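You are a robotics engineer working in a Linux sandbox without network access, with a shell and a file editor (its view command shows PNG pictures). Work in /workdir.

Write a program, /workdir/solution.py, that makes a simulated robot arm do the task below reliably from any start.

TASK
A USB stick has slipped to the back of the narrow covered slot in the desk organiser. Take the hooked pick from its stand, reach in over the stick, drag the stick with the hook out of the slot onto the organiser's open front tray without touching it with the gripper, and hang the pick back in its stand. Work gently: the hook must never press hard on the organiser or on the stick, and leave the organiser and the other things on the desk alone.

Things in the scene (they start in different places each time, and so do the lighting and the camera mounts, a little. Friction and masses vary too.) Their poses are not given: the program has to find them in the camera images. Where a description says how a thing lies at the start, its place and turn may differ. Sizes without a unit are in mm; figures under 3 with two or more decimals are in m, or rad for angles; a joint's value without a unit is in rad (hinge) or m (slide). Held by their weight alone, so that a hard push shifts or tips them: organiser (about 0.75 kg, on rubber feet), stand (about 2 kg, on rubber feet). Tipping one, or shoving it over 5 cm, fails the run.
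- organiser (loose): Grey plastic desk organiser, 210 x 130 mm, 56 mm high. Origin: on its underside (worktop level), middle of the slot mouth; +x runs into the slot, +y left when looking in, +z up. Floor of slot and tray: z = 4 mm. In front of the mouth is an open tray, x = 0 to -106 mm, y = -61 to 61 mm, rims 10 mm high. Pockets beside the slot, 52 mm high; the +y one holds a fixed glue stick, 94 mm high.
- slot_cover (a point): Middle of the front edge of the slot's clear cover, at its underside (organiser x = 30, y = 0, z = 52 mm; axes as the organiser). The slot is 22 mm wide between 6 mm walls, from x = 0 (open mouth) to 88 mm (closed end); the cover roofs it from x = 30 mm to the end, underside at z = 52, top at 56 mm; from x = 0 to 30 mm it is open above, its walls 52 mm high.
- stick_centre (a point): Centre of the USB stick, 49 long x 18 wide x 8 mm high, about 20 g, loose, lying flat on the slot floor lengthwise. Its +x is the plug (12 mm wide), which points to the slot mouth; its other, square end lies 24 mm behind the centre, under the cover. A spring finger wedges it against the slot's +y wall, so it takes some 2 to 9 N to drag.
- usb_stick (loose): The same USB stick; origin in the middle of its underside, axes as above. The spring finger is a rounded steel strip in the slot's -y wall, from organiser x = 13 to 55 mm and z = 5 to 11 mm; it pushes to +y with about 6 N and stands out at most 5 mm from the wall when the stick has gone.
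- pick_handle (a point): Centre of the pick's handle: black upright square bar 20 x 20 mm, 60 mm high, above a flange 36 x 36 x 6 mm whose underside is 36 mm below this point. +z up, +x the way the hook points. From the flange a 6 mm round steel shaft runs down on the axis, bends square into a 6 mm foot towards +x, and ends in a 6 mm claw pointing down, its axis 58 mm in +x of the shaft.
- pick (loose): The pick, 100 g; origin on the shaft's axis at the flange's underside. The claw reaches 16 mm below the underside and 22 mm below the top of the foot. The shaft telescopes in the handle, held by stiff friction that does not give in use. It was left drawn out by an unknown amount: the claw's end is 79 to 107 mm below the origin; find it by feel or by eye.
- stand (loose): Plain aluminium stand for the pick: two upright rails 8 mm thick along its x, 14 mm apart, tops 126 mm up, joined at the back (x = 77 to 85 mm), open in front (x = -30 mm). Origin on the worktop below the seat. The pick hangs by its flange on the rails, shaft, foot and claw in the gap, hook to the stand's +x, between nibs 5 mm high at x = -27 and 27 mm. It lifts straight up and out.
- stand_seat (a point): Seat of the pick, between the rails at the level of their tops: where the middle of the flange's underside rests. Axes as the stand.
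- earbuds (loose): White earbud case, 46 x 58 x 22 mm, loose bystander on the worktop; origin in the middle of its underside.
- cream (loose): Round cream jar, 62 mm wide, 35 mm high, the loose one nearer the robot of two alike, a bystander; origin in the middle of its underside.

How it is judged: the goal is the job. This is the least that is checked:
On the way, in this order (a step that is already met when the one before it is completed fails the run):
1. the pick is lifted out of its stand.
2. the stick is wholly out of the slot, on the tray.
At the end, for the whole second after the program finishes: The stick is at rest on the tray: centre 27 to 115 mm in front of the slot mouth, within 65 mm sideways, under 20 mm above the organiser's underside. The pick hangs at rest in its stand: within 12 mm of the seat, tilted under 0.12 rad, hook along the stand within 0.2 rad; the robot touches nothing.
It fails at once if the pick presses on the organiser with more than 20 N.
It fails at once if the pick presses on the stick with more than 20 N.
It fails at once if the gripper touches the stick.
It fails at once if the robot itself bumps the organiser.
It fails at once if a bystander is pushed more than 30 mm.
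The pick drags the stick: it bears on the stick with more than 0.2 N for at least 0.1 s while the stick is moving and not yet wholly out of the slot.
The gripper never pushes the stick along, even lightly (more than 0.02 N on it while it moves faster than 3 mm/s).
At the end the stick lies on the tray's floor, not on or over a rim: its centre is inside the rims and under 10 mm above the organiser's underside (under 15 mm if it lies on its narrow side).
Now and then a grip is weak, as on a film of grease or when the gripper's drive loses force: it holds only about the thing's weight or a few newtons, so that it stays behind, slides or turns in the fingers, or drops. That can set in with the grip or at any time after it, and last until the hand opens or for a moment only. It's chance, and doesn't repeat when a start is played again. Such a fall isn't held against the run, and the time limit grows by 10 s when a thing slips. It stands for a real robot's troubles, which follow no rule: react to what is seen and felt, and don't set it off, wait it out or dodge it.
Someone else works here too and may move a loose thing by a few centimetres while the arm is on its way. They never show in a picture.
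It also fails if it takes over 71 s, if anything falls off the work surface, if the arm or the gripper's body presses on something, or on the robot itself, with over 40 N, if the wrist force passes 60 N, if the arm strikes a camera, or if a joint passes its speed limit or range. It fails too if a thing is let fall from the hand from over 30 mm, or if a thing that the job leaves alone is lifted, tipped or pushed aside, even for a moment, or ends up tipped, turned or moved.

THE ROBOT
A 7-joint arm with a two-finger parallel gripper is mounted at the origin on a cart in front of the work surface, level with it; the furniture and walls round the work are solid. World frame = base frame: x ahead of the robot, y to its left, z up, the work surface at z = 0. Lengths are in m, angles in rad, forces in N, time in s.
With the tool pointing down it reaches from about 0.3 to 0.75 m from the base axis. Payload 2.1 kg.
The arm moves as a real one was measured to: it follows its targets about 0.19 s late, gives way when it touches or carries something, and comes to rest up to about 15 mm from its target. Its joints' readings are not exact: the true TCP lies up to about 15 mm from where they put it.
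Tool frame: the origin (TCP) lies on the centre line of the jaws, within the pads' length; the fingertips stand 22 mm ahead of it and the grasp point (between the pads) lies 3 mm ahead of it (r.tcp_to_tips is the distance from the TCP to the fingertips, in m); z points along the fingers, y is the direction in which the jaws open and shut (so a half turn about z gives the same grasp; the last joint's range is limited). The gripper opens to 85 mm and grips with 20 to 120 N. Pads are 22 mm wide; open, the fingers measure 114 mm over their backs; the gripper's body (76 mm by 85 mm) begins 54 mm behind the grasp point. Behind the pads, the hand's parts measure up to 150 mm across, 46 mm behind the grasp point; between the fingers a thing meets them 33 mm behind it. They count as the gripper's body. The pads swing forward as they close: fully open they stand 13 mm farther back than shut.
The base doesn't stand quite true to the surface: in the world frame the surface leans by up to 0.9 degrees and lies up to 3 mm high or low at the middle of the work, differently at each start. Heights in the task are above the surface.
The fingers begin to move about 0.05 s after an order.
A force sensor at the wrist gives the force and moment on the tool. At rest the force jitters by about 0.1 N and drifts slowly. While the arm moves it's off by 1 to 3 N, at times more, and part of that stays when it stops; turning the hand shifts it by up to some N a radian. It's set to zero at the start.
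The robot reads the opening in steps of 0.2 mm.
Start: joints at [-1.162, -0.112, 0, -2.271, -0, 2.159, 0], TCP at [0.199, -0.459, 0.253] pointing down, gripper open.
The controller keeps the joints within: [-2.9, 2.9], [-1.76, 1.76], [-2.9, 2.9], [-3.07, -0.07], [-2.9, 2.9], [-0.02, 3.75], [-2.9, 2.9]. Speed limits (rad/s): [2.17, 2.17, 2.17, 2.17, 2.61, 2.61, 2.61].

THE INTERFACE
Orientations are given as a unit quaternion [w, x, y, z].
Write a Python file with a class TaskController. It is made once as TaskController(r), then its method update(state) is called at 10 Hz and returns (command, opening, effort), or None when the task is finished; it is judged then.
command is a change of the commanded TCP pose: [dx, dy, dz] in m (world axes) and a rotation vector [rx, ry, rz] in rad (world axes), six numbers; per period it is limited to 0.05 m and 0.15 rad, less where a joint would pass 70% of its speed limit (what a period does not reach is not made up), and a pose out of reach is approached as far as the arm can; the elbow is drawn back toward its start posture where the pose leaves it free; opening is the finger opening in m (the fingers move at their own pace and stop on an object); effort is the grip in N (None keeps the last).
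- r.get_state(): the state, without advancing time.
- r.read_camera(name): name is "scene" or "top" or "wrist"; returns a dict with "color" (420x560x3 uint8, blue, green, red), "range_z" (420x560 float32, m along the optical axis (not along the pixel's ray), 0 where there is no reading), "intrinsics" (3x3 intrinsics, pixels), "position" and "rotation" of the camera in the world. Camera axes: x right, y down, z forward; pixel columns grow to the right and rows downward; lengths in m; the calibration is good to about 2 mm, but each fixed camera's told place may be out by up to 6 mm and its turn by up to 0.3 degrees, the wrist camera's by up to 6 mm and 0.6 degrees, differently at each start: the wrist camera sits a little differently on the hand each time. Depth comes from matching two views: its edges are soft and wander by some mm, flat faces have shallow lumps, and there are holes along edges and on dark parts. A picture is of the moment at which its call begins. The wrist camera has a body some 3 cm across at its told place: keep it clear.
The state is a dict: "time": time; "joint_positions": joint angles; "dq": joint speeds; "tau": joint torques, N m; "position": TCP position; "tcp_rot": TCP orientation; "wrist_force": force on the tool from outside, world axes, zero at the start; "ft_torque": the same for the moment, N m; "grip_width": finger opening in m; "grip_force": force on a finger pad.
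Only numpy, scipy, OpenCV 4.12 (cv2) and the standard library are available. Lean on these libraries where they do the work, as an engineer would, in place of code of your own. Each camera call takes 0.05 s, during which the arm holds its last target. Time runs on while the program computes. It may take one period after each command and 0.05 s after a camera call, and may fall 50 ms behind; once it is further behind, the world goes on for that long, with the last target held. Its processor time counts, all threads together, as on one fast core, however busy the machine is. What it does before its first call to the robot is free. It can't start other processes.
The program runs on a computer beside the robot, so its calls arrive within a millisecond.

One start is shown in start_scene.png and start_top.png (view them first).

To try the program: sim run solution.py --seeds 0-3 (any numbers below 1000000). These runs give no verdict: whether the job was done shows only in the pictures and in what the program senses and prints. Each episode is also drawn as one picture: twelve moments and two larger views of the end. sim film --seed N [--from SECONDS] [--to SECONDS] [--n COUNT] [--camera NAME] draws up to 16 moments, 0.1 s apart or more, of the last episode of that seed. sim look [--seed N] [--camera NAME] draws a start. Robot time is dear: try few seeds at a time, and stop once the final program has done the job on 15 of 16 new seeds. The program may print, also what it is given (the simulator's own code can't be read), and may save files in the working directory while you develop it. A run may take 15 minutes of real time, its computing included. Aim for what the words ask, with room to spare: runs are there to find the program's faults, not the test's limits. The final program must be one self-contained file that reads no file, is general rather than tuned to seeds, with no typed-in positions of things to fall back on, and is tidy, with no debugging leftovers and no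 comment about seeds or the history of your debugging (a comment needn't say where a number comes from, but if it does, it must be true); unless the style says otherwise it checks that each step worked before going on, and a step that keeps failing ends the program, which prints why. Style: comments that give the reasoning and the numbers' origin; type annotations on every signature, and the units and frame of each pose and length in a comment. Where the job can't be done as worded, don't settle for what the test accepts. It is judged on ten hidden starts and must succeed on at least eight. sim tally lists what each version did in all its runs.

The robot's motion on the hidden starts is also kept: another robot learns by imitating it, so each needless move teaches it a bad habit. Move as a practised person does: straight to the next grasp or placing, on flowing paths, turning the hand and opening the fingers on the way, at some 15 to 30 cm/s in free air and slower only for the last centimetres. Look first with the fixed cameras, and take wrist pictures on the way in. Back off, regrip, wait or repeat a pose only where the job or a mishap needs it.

View /workdir/start_scene.png

View /workdir/start_top.png

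```bash
cd /workdir; ls -la; sim --help; sim run --help; sim look --help; sim film --help; nproc; python3 -V
```

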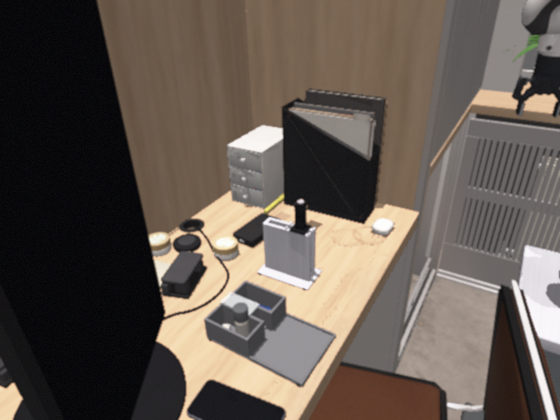

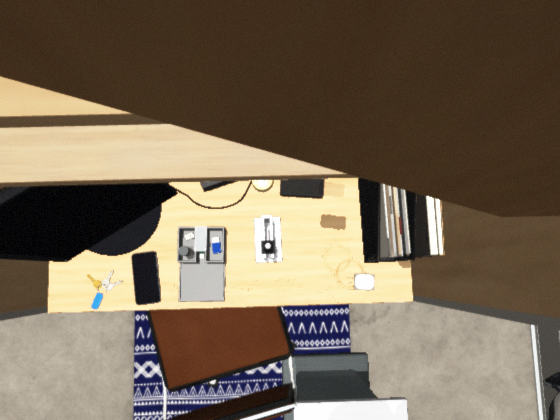

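```text
total 692
drwxr-xr-x  3 agent agent   4096 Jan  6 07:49 .
drwxr-xr-x 23 root  root    4096 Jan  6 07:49 ..
drwxr-xr-x  2 agent agent   4096 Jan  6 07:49 pics
-rw-r--r--  1 agent agent 329086 Jan  1  1970 start_scene.png
-rw-r--r--  1 agent agent 360685 Jan  1  1970 start_top.png
usage: sim [-h] {run,look,film,tally} ...

positional arguments:
  {run,look,film,tally}

options:
  -h, --help            show this help message and exit
usage: sim run [-h] [--seeds SEEDS] [--film] program

positional arguments:
  program

options:
  -h, --help     show this help message and exit
  --seeds SEEDS
  --film
usage: sim look [-h] [--seed SEED] [--camera CAMERA]

options:
  -h, --help       show this help message and exit
  --seed SEED
  --camera CAMERA
usage: sim film [-h] [--seed SEED] [--from START] [--to STOP] [--n N]
                [--camera CAMERA]

options:
  -h, --help       show this help message and exit
  --seed SEED
  --from START
  --to STOP
  --n N
  --camera CAMERA
4
Python 3.13.15
```

```bash
cd /workdir; mkdir -p data; cat > cap.py <<'E'
import numpy as np, pickle, os, glob
class TaskController:
    def __init__(s,r):
        s.r=r
    def update(s,st):
        d={n:s.r.read_camera(n) for n in ("scene","top","wrist")}
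        d['top2']=s.r.read_camera('top')
        d['st']=st
        k=len(glob.glob('data/s*.pkl'))
        pickle.dump(d,open(f'data/s{k}.pkl','wb'))
        print(k,st,s.r.tcp_to_tips,[a for a in dir(s.r) if a[0]!='_'])
        for n in ("scene","top","wrist"): print(n,d[n]['intrinsics'],d[n]['position'],d[n]['rotation'])
        return None
E
sim run cap.py --seeds 0-0; ls -R . ; python3 -c "import numpy,scipy,cv2,matplotlib"
```

```text
seed 0: ran (1.5 s)
  peaks (forces smoothed over 0.04 s; joint_speed as a share of its limit): {'wrist_N': 0.07, 'joint_speed': 0.0}
  printed:
    0 {'time': 0.0, 'joint_positions': array([-1.16200192e+00, -1.12508988e-01,  3.36504916e-06, -2.27326458e+00,
            4.94106777e-08,  2.15930291e+00,  3.38198743e-06]), 'dq': array([-7.98678267e-04, -1.04233141e-04, -4.47938925e-04,  3.71793700e-04,
            5.75012970e-04,  1.29154351e-03, -8.90267146e-05]), 'tau': array([ -0.12180336, -25.9558814 ,  -0.17564895,  22.67665394,
             0.5755631 ,   2.50981406,   0.08540811]), 'position': array([ 0.1984002 , -0.45798484,  0.2526618 ]), 'tcp_rot': array([-3.98516580e-04,  8.35913443e-01, -5.48860810e-01, -6.07250850e-04]), 'wrist_force': array([0., 0., 0.]), 'ft_torque': array([-0.00381061, -0.00246485, -0.00573177]), 'grip_force': 0.0, 'grip_width': 0.08541} 0.022 ['IKError', 'get_state', 'read_camera', 'tcp_to_tips']
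    scene [[421.41622039   0.         280.13279904]
     [  0.         421.41622039 212.93804979]
     [  0.           0.           1.        ]] [0.24465181 0.8572738  0.59282722] [ 0.13572798 -0.2121978   0.84167376 -0.4776351 ]
    top [[485.67558515   0.         280.42166431]
     [  0.         485.67558515 210.6909067 ]
     [  0.           0.           1.        ]] [0.51893475 0.22702817 1.42443896] [-0.03314053  0.70728681 -0.70400135  0.05503793]
    wrist [[454.38570736   0.         278.7174226 ]
     [  0.         454.38570736 208.27080982]
     [  0.           0.           1.        ]] [ 0.15749305 -0.39887842  0.37467201] [0.13567937 0.96966265 0.20148517 0.02737119]
1 run
.:
cap.py
data
pics
start_scene.png
start_top.png

./data:
s0.pkl

./pics:
Traceback (most recent call last):
  File "<string>", line 1, in <module>
    import numpy,scipy,cv2,matplotlib
ModuleNotFoundError: No module named 'matplotlib'
```

```bash
cd /workdir; sim run cap.py --seeds 1-7 | grep -A0 -E "scene|top|seed" ; cat > u.py <<'E'
import numpy as np, pickle, cv2
from scipy.spatial.transform import Rotation as R
def rot(q): return R.from_quat([q[1],q[2],q[3],q[0]]).as_matrix()
def cloud(c):
    z=c['range_z'];K=c['intrinsics'];v,u=np.indices(z.shape)
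    p=np.stack([(u-K[0,2])/K[0,0]*z,(v-K[1,2])/K[1,1]*z,z],-1)
    return p@rot(c['rotation']).T+c['position']
def load(k): return pickle.load(open(f'data/s{k}.pkl','rb'))
def hcol(c,lo=-.01,hi=.2):
    P=cloud(c);h=np.clip((P[...,2]-lo)/(hi-lo),0,1)
    im=cv2.applyColorMap((h*255).astype(np.uint8),cv2.COLORMAP_TURBO);im[c['range_z']==0]=0
    return im
E
python3 -c "
from u import *
for n in ('top','scene'):
  ims=[load(k)[n]['color'] for k in range(8)]
  cv2.imwrite(f'pics/{n}.png',np.vstack([np.hstack(ims[i:i+3]) for i in (0,3)]+[np.hstack(ims[6:8]+[load(0)['wrist']['color']])]))
d=load(0)
f=lambda a:cv2.resize(a,None,fx=4,fy=4,interpolation=cv2.INTER_NEAREST)
cv2.imwrite('pics/z.png',np.vstack([np.hstack([f(d['top']['color'][180:320,140:340]),f(hcol(d['top'])[180:320,140:340])]),np.hstack([f(d['scene']['color'][180:390,170:370]),f(hcol(d['scene'])[180:390,170:370])])]))
"
```

View /workdir/pics/top.png

View /workdir/pics/scene.png

View /workdir/pics/z.png

```text
seed 1: ran (1.57 s, 0.07 s of it while the program computed)
--
    scene [[421.41622039   0.         280.13279904]
--
    top [[485.67558515   0.         280.42166431]
--
seed 2: ran (1.5 s)
--
    scene [[421.41622039   0.         280.13279904]
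--
    top [[485.67558515   0.         280.42166431]
--
seed 3: ran (1.67 s, 0.17 s of it while the program computed)
--
    scene [[421.41622039   0.         280.13279904]
--
    top [[485.67558515   0.         280.42166431]
--
seed 4: ran (1.5 s)
--
    scene [[421.41622039   0.         280.13279904]
--
    top [[485.67558515   0.         280.42166431]
--
seed 5: ran (1.5 s)
--
    scene [[421.41622039   0.         280.13279904]
--
    top [[485.67558515   0.         280.42166431]
--
seed 6: ran (1.5 s)
--
    scene [[421.41622039   0.         280.13279904]
--
    top [[485.67558515   0.         280.42166431]
--
seed 7: ran (1.5 s)
--
    scene [[421.41622039   0.         280.13279904]
--
    top [[485.67558515   0.         280.42166431]
```

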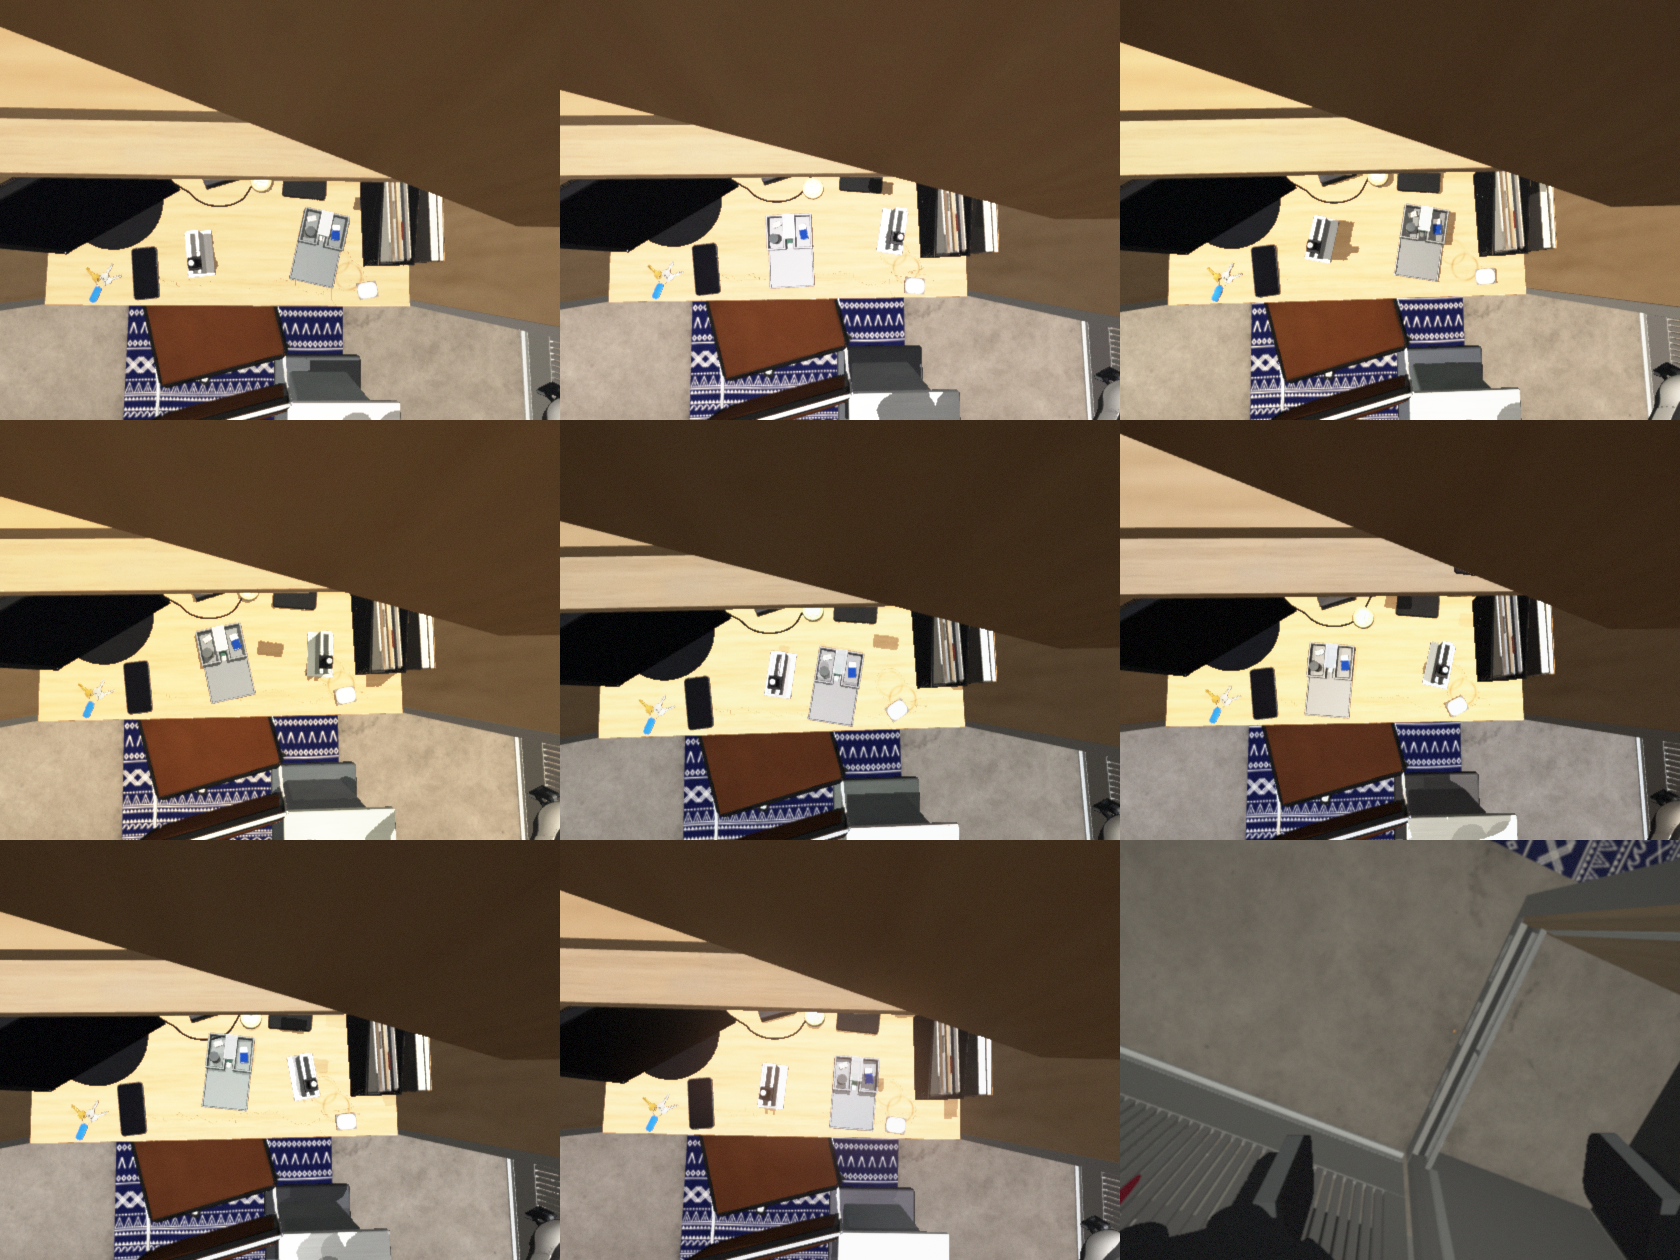

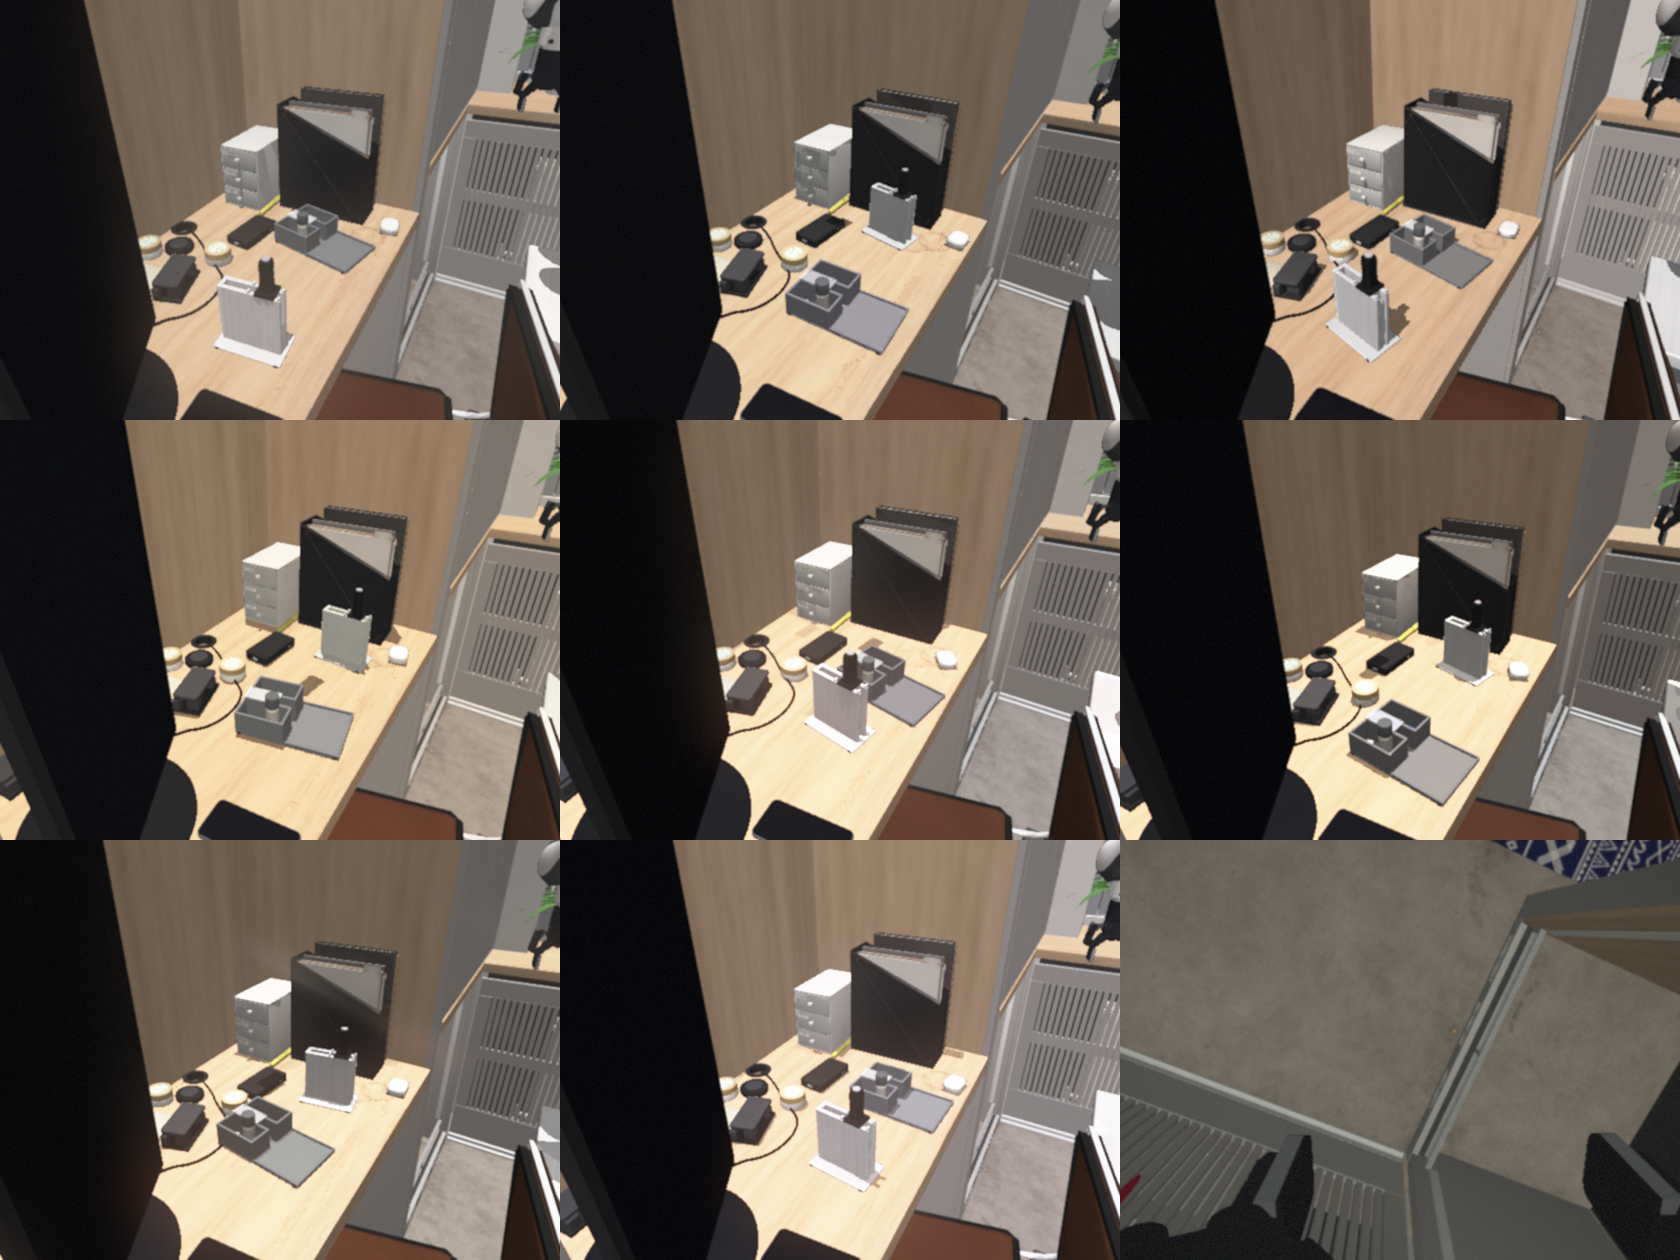

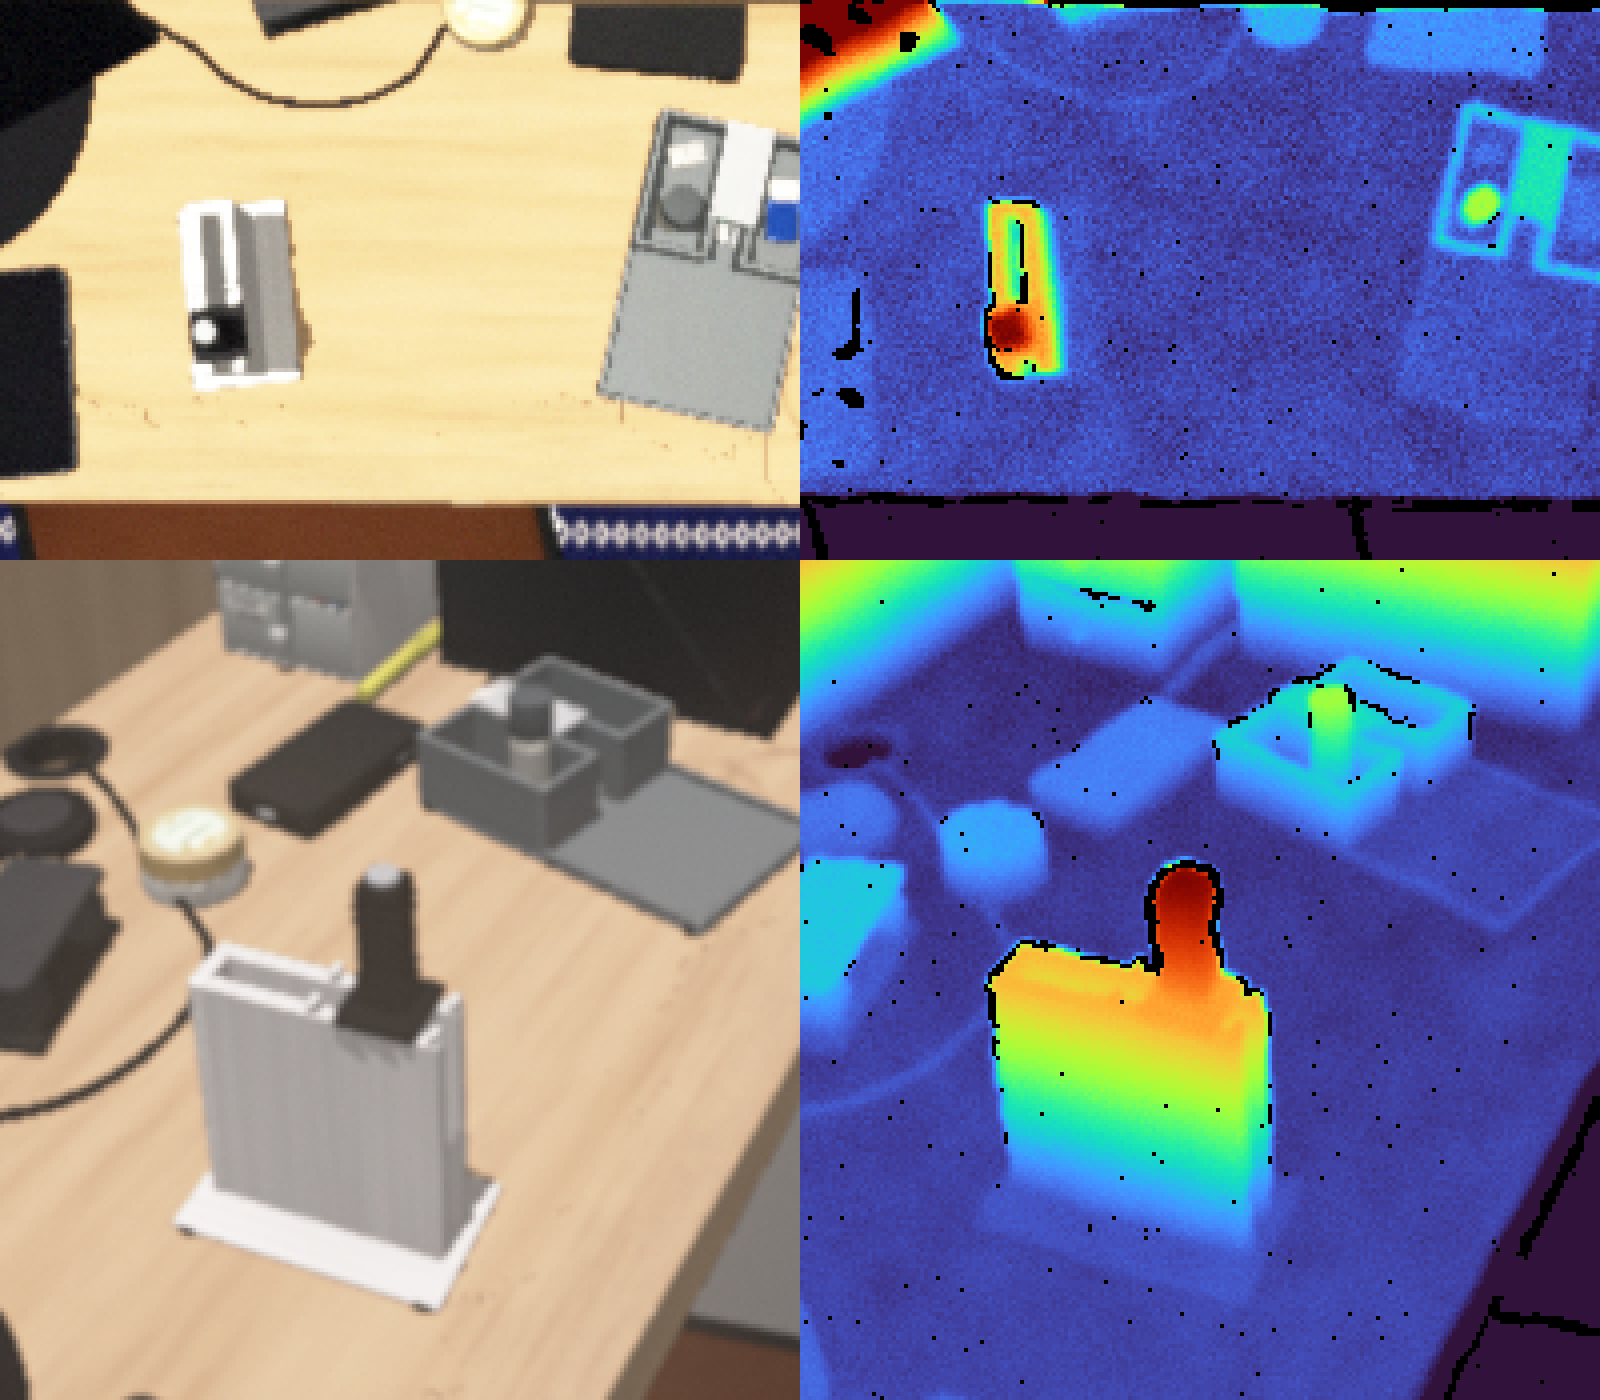

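```bash
cd /workdir; cat > a.py <<'E'
from u import *
np.set_printoptions(precision=4,suppress=True)
for k in range(8):
    d=load(k);st=d['st'];Rt=rot(st['tcp_rot']);w=d['wrist']
    print(Rt.T@(w['position']-st['position']), R.from_matrix(Rt.T@rot(w['rotation'])).as_euler('ZYX',degrees=True), st['position'])
print(Rt, Rt.T@rot(w['rotation']))
d=load(1)
P=np.vstack([cloud(d[n])[d[n]['range_z']>0] for n in('top','scene','wrist')])
P=P[(P[:,2]<0.9)&(P[:,2]>-.1)]
s=700
im=np.full((int(1.2*s),int(1.8*s)),-.1)
i=((1.1-P[:,0])*s).astype(int);j=((1.0-P[:,1])*s).astype(int)
m=(i>=0)&(i<im.shape[0])&(j>=0)&(j<im.shape[1])
np.maximum.at(im,(i[m],j[m]),P[m,2]);im=cv2.dilate(im,np.ones((3,3)))
c=cv2.applyColorMap(((im+.1)*255).clip(0,255).astype(np.uint8),cv2.COLORMAP_TURBO)
for x in np.arange(0,1.1,.1): cv2.line(c,(0,int((1.1-x)*s)),(2000,int((1.1-x)*s)),(128,128,128));cv2.putText(c,f'{x:.1f}',(0,int((1.1-x)*s)),0,.5,(255,255,255))
for y in np.arange(-.8,1,.1): cv2.line(c,(int((1-y)*s),0),(int((1-y)*s),2000),(128,128,128));cv2.putText(c,f'{y:.1f}',(int((1-y)*s),830),0,.5,(255,255,255))
cv2.imwrite('pics/z.png',c)
P=cloud(d['top']);print(P[100:185:5,280]);
for y in (-.4,-.35,-.3,-.25,-.2):
  Q=np.vstack([cloud(d[n])[d[n]['range_z']>0] for n in('top','scene')]);q=Q[(abs(Q[:,1]-y)<.025)&(Q[:,0]<.65)&(Q[:,0]>.25)&(Q[:,2]>0.05)&(Q[:,2]<1)]
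  if len(q):print(y,q.min(0),q.max(0))
E
python3 a.py; sim look --seed 1 --camera overview
```

View /workdir/pics/z.png

```text
[-0.0707  0.014  -0.1219] [-90.0417  -0.0913 -15.995 ] [ 0.1984 -0.458   0.2527]
[-0.0707  0.014  -0.1219] [-90.0417  -0.0915 -15.9948] [ 0.1984 -0.458   0.2527]
[-0.0707  0.014  -0.1219] [-90.0413  -0.0912 -15.9947] [ 0.1984 -0.458   0.2527]
[-0.0707  0.014  -0.1219] [-90.0415  -0.0914 -15.9949] [ 0.1984 -0.458   0.2527]
[-0.0707  0.014  -0.1219] [-90.0413  -0.0914 -15.9948] [ 0.1984 -0.458   0.2527]
[-0.0707  0.014  -0.1219] [-90.0413  -0.0914 -15.9951] [ 0.1984 -0.458   0.2527]
[-0.0707  0.014  -0.1219] [-90.0416  -0.0914 -15.9952] [ 0.1984 -0.458   0.2527]
[-0.0707  0.014  -0.1219] [-90.0416  -0.0912 -15.9946] [ 0.1984 -0.458   0.2527]
[[ 0.3975 -0.9176 -0.0006]
 [-0.9176 -0.3975  0.0013]
 [-0.0014  0.     -1.    ]] [[-0.0007  0.9613  0.2755]
 [-1.     -0.0011  0.0013]
 [ 0.0016 -0.2755  0.9613]]
[[0.543  0.2101 1.3128]
 [0.5434 0.2099 1.308 ]
 [0.5433 0.2098 1.3039]
 [0.5433 0.2097 1.2996]
 [0.5431 0.2096 1.2954]
 [0.5433 0.2094 1.2899]
 [0.5434 0.2092 1.2841]
 [0.5438 0.209  1.2768]
 [0.5439 0.2088 1.2701]
 [0.5438 0.2087 1.2638]
 [0.5438 0.2085 1.2565]
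 [0.5442 0.2082 1.2468]
 [0.5452 0.2078 1.2338]
 [0.6681 0.1904 0.6665]
 [0.6607 0.1903 0.6624]
 [0.4984 0.2141 1.4359]
 [0.7651 0.1711 0.0214]]
-0.4 [ 0.25   -0.4249  0.0854] [ 0.4234 -0.3751  0.5292]
-0.35 [ 0.2504 -0.3749  0.084 ] [ 0.4235 -0.325   0.5363]
-0.3 [ 0.25   -0.325   0.0644] [ 0.4269 -0.2751  0.5713]
-0.25 [ 0.3975 -0.275   0.0509] [ 0.4264 -0.225   0.6626]
-0.2 [ 0.4104 -0.2248  0.05  ] [ 0.65   -0.175   0.7954]
refused: cameras: scene, top, wrist
```

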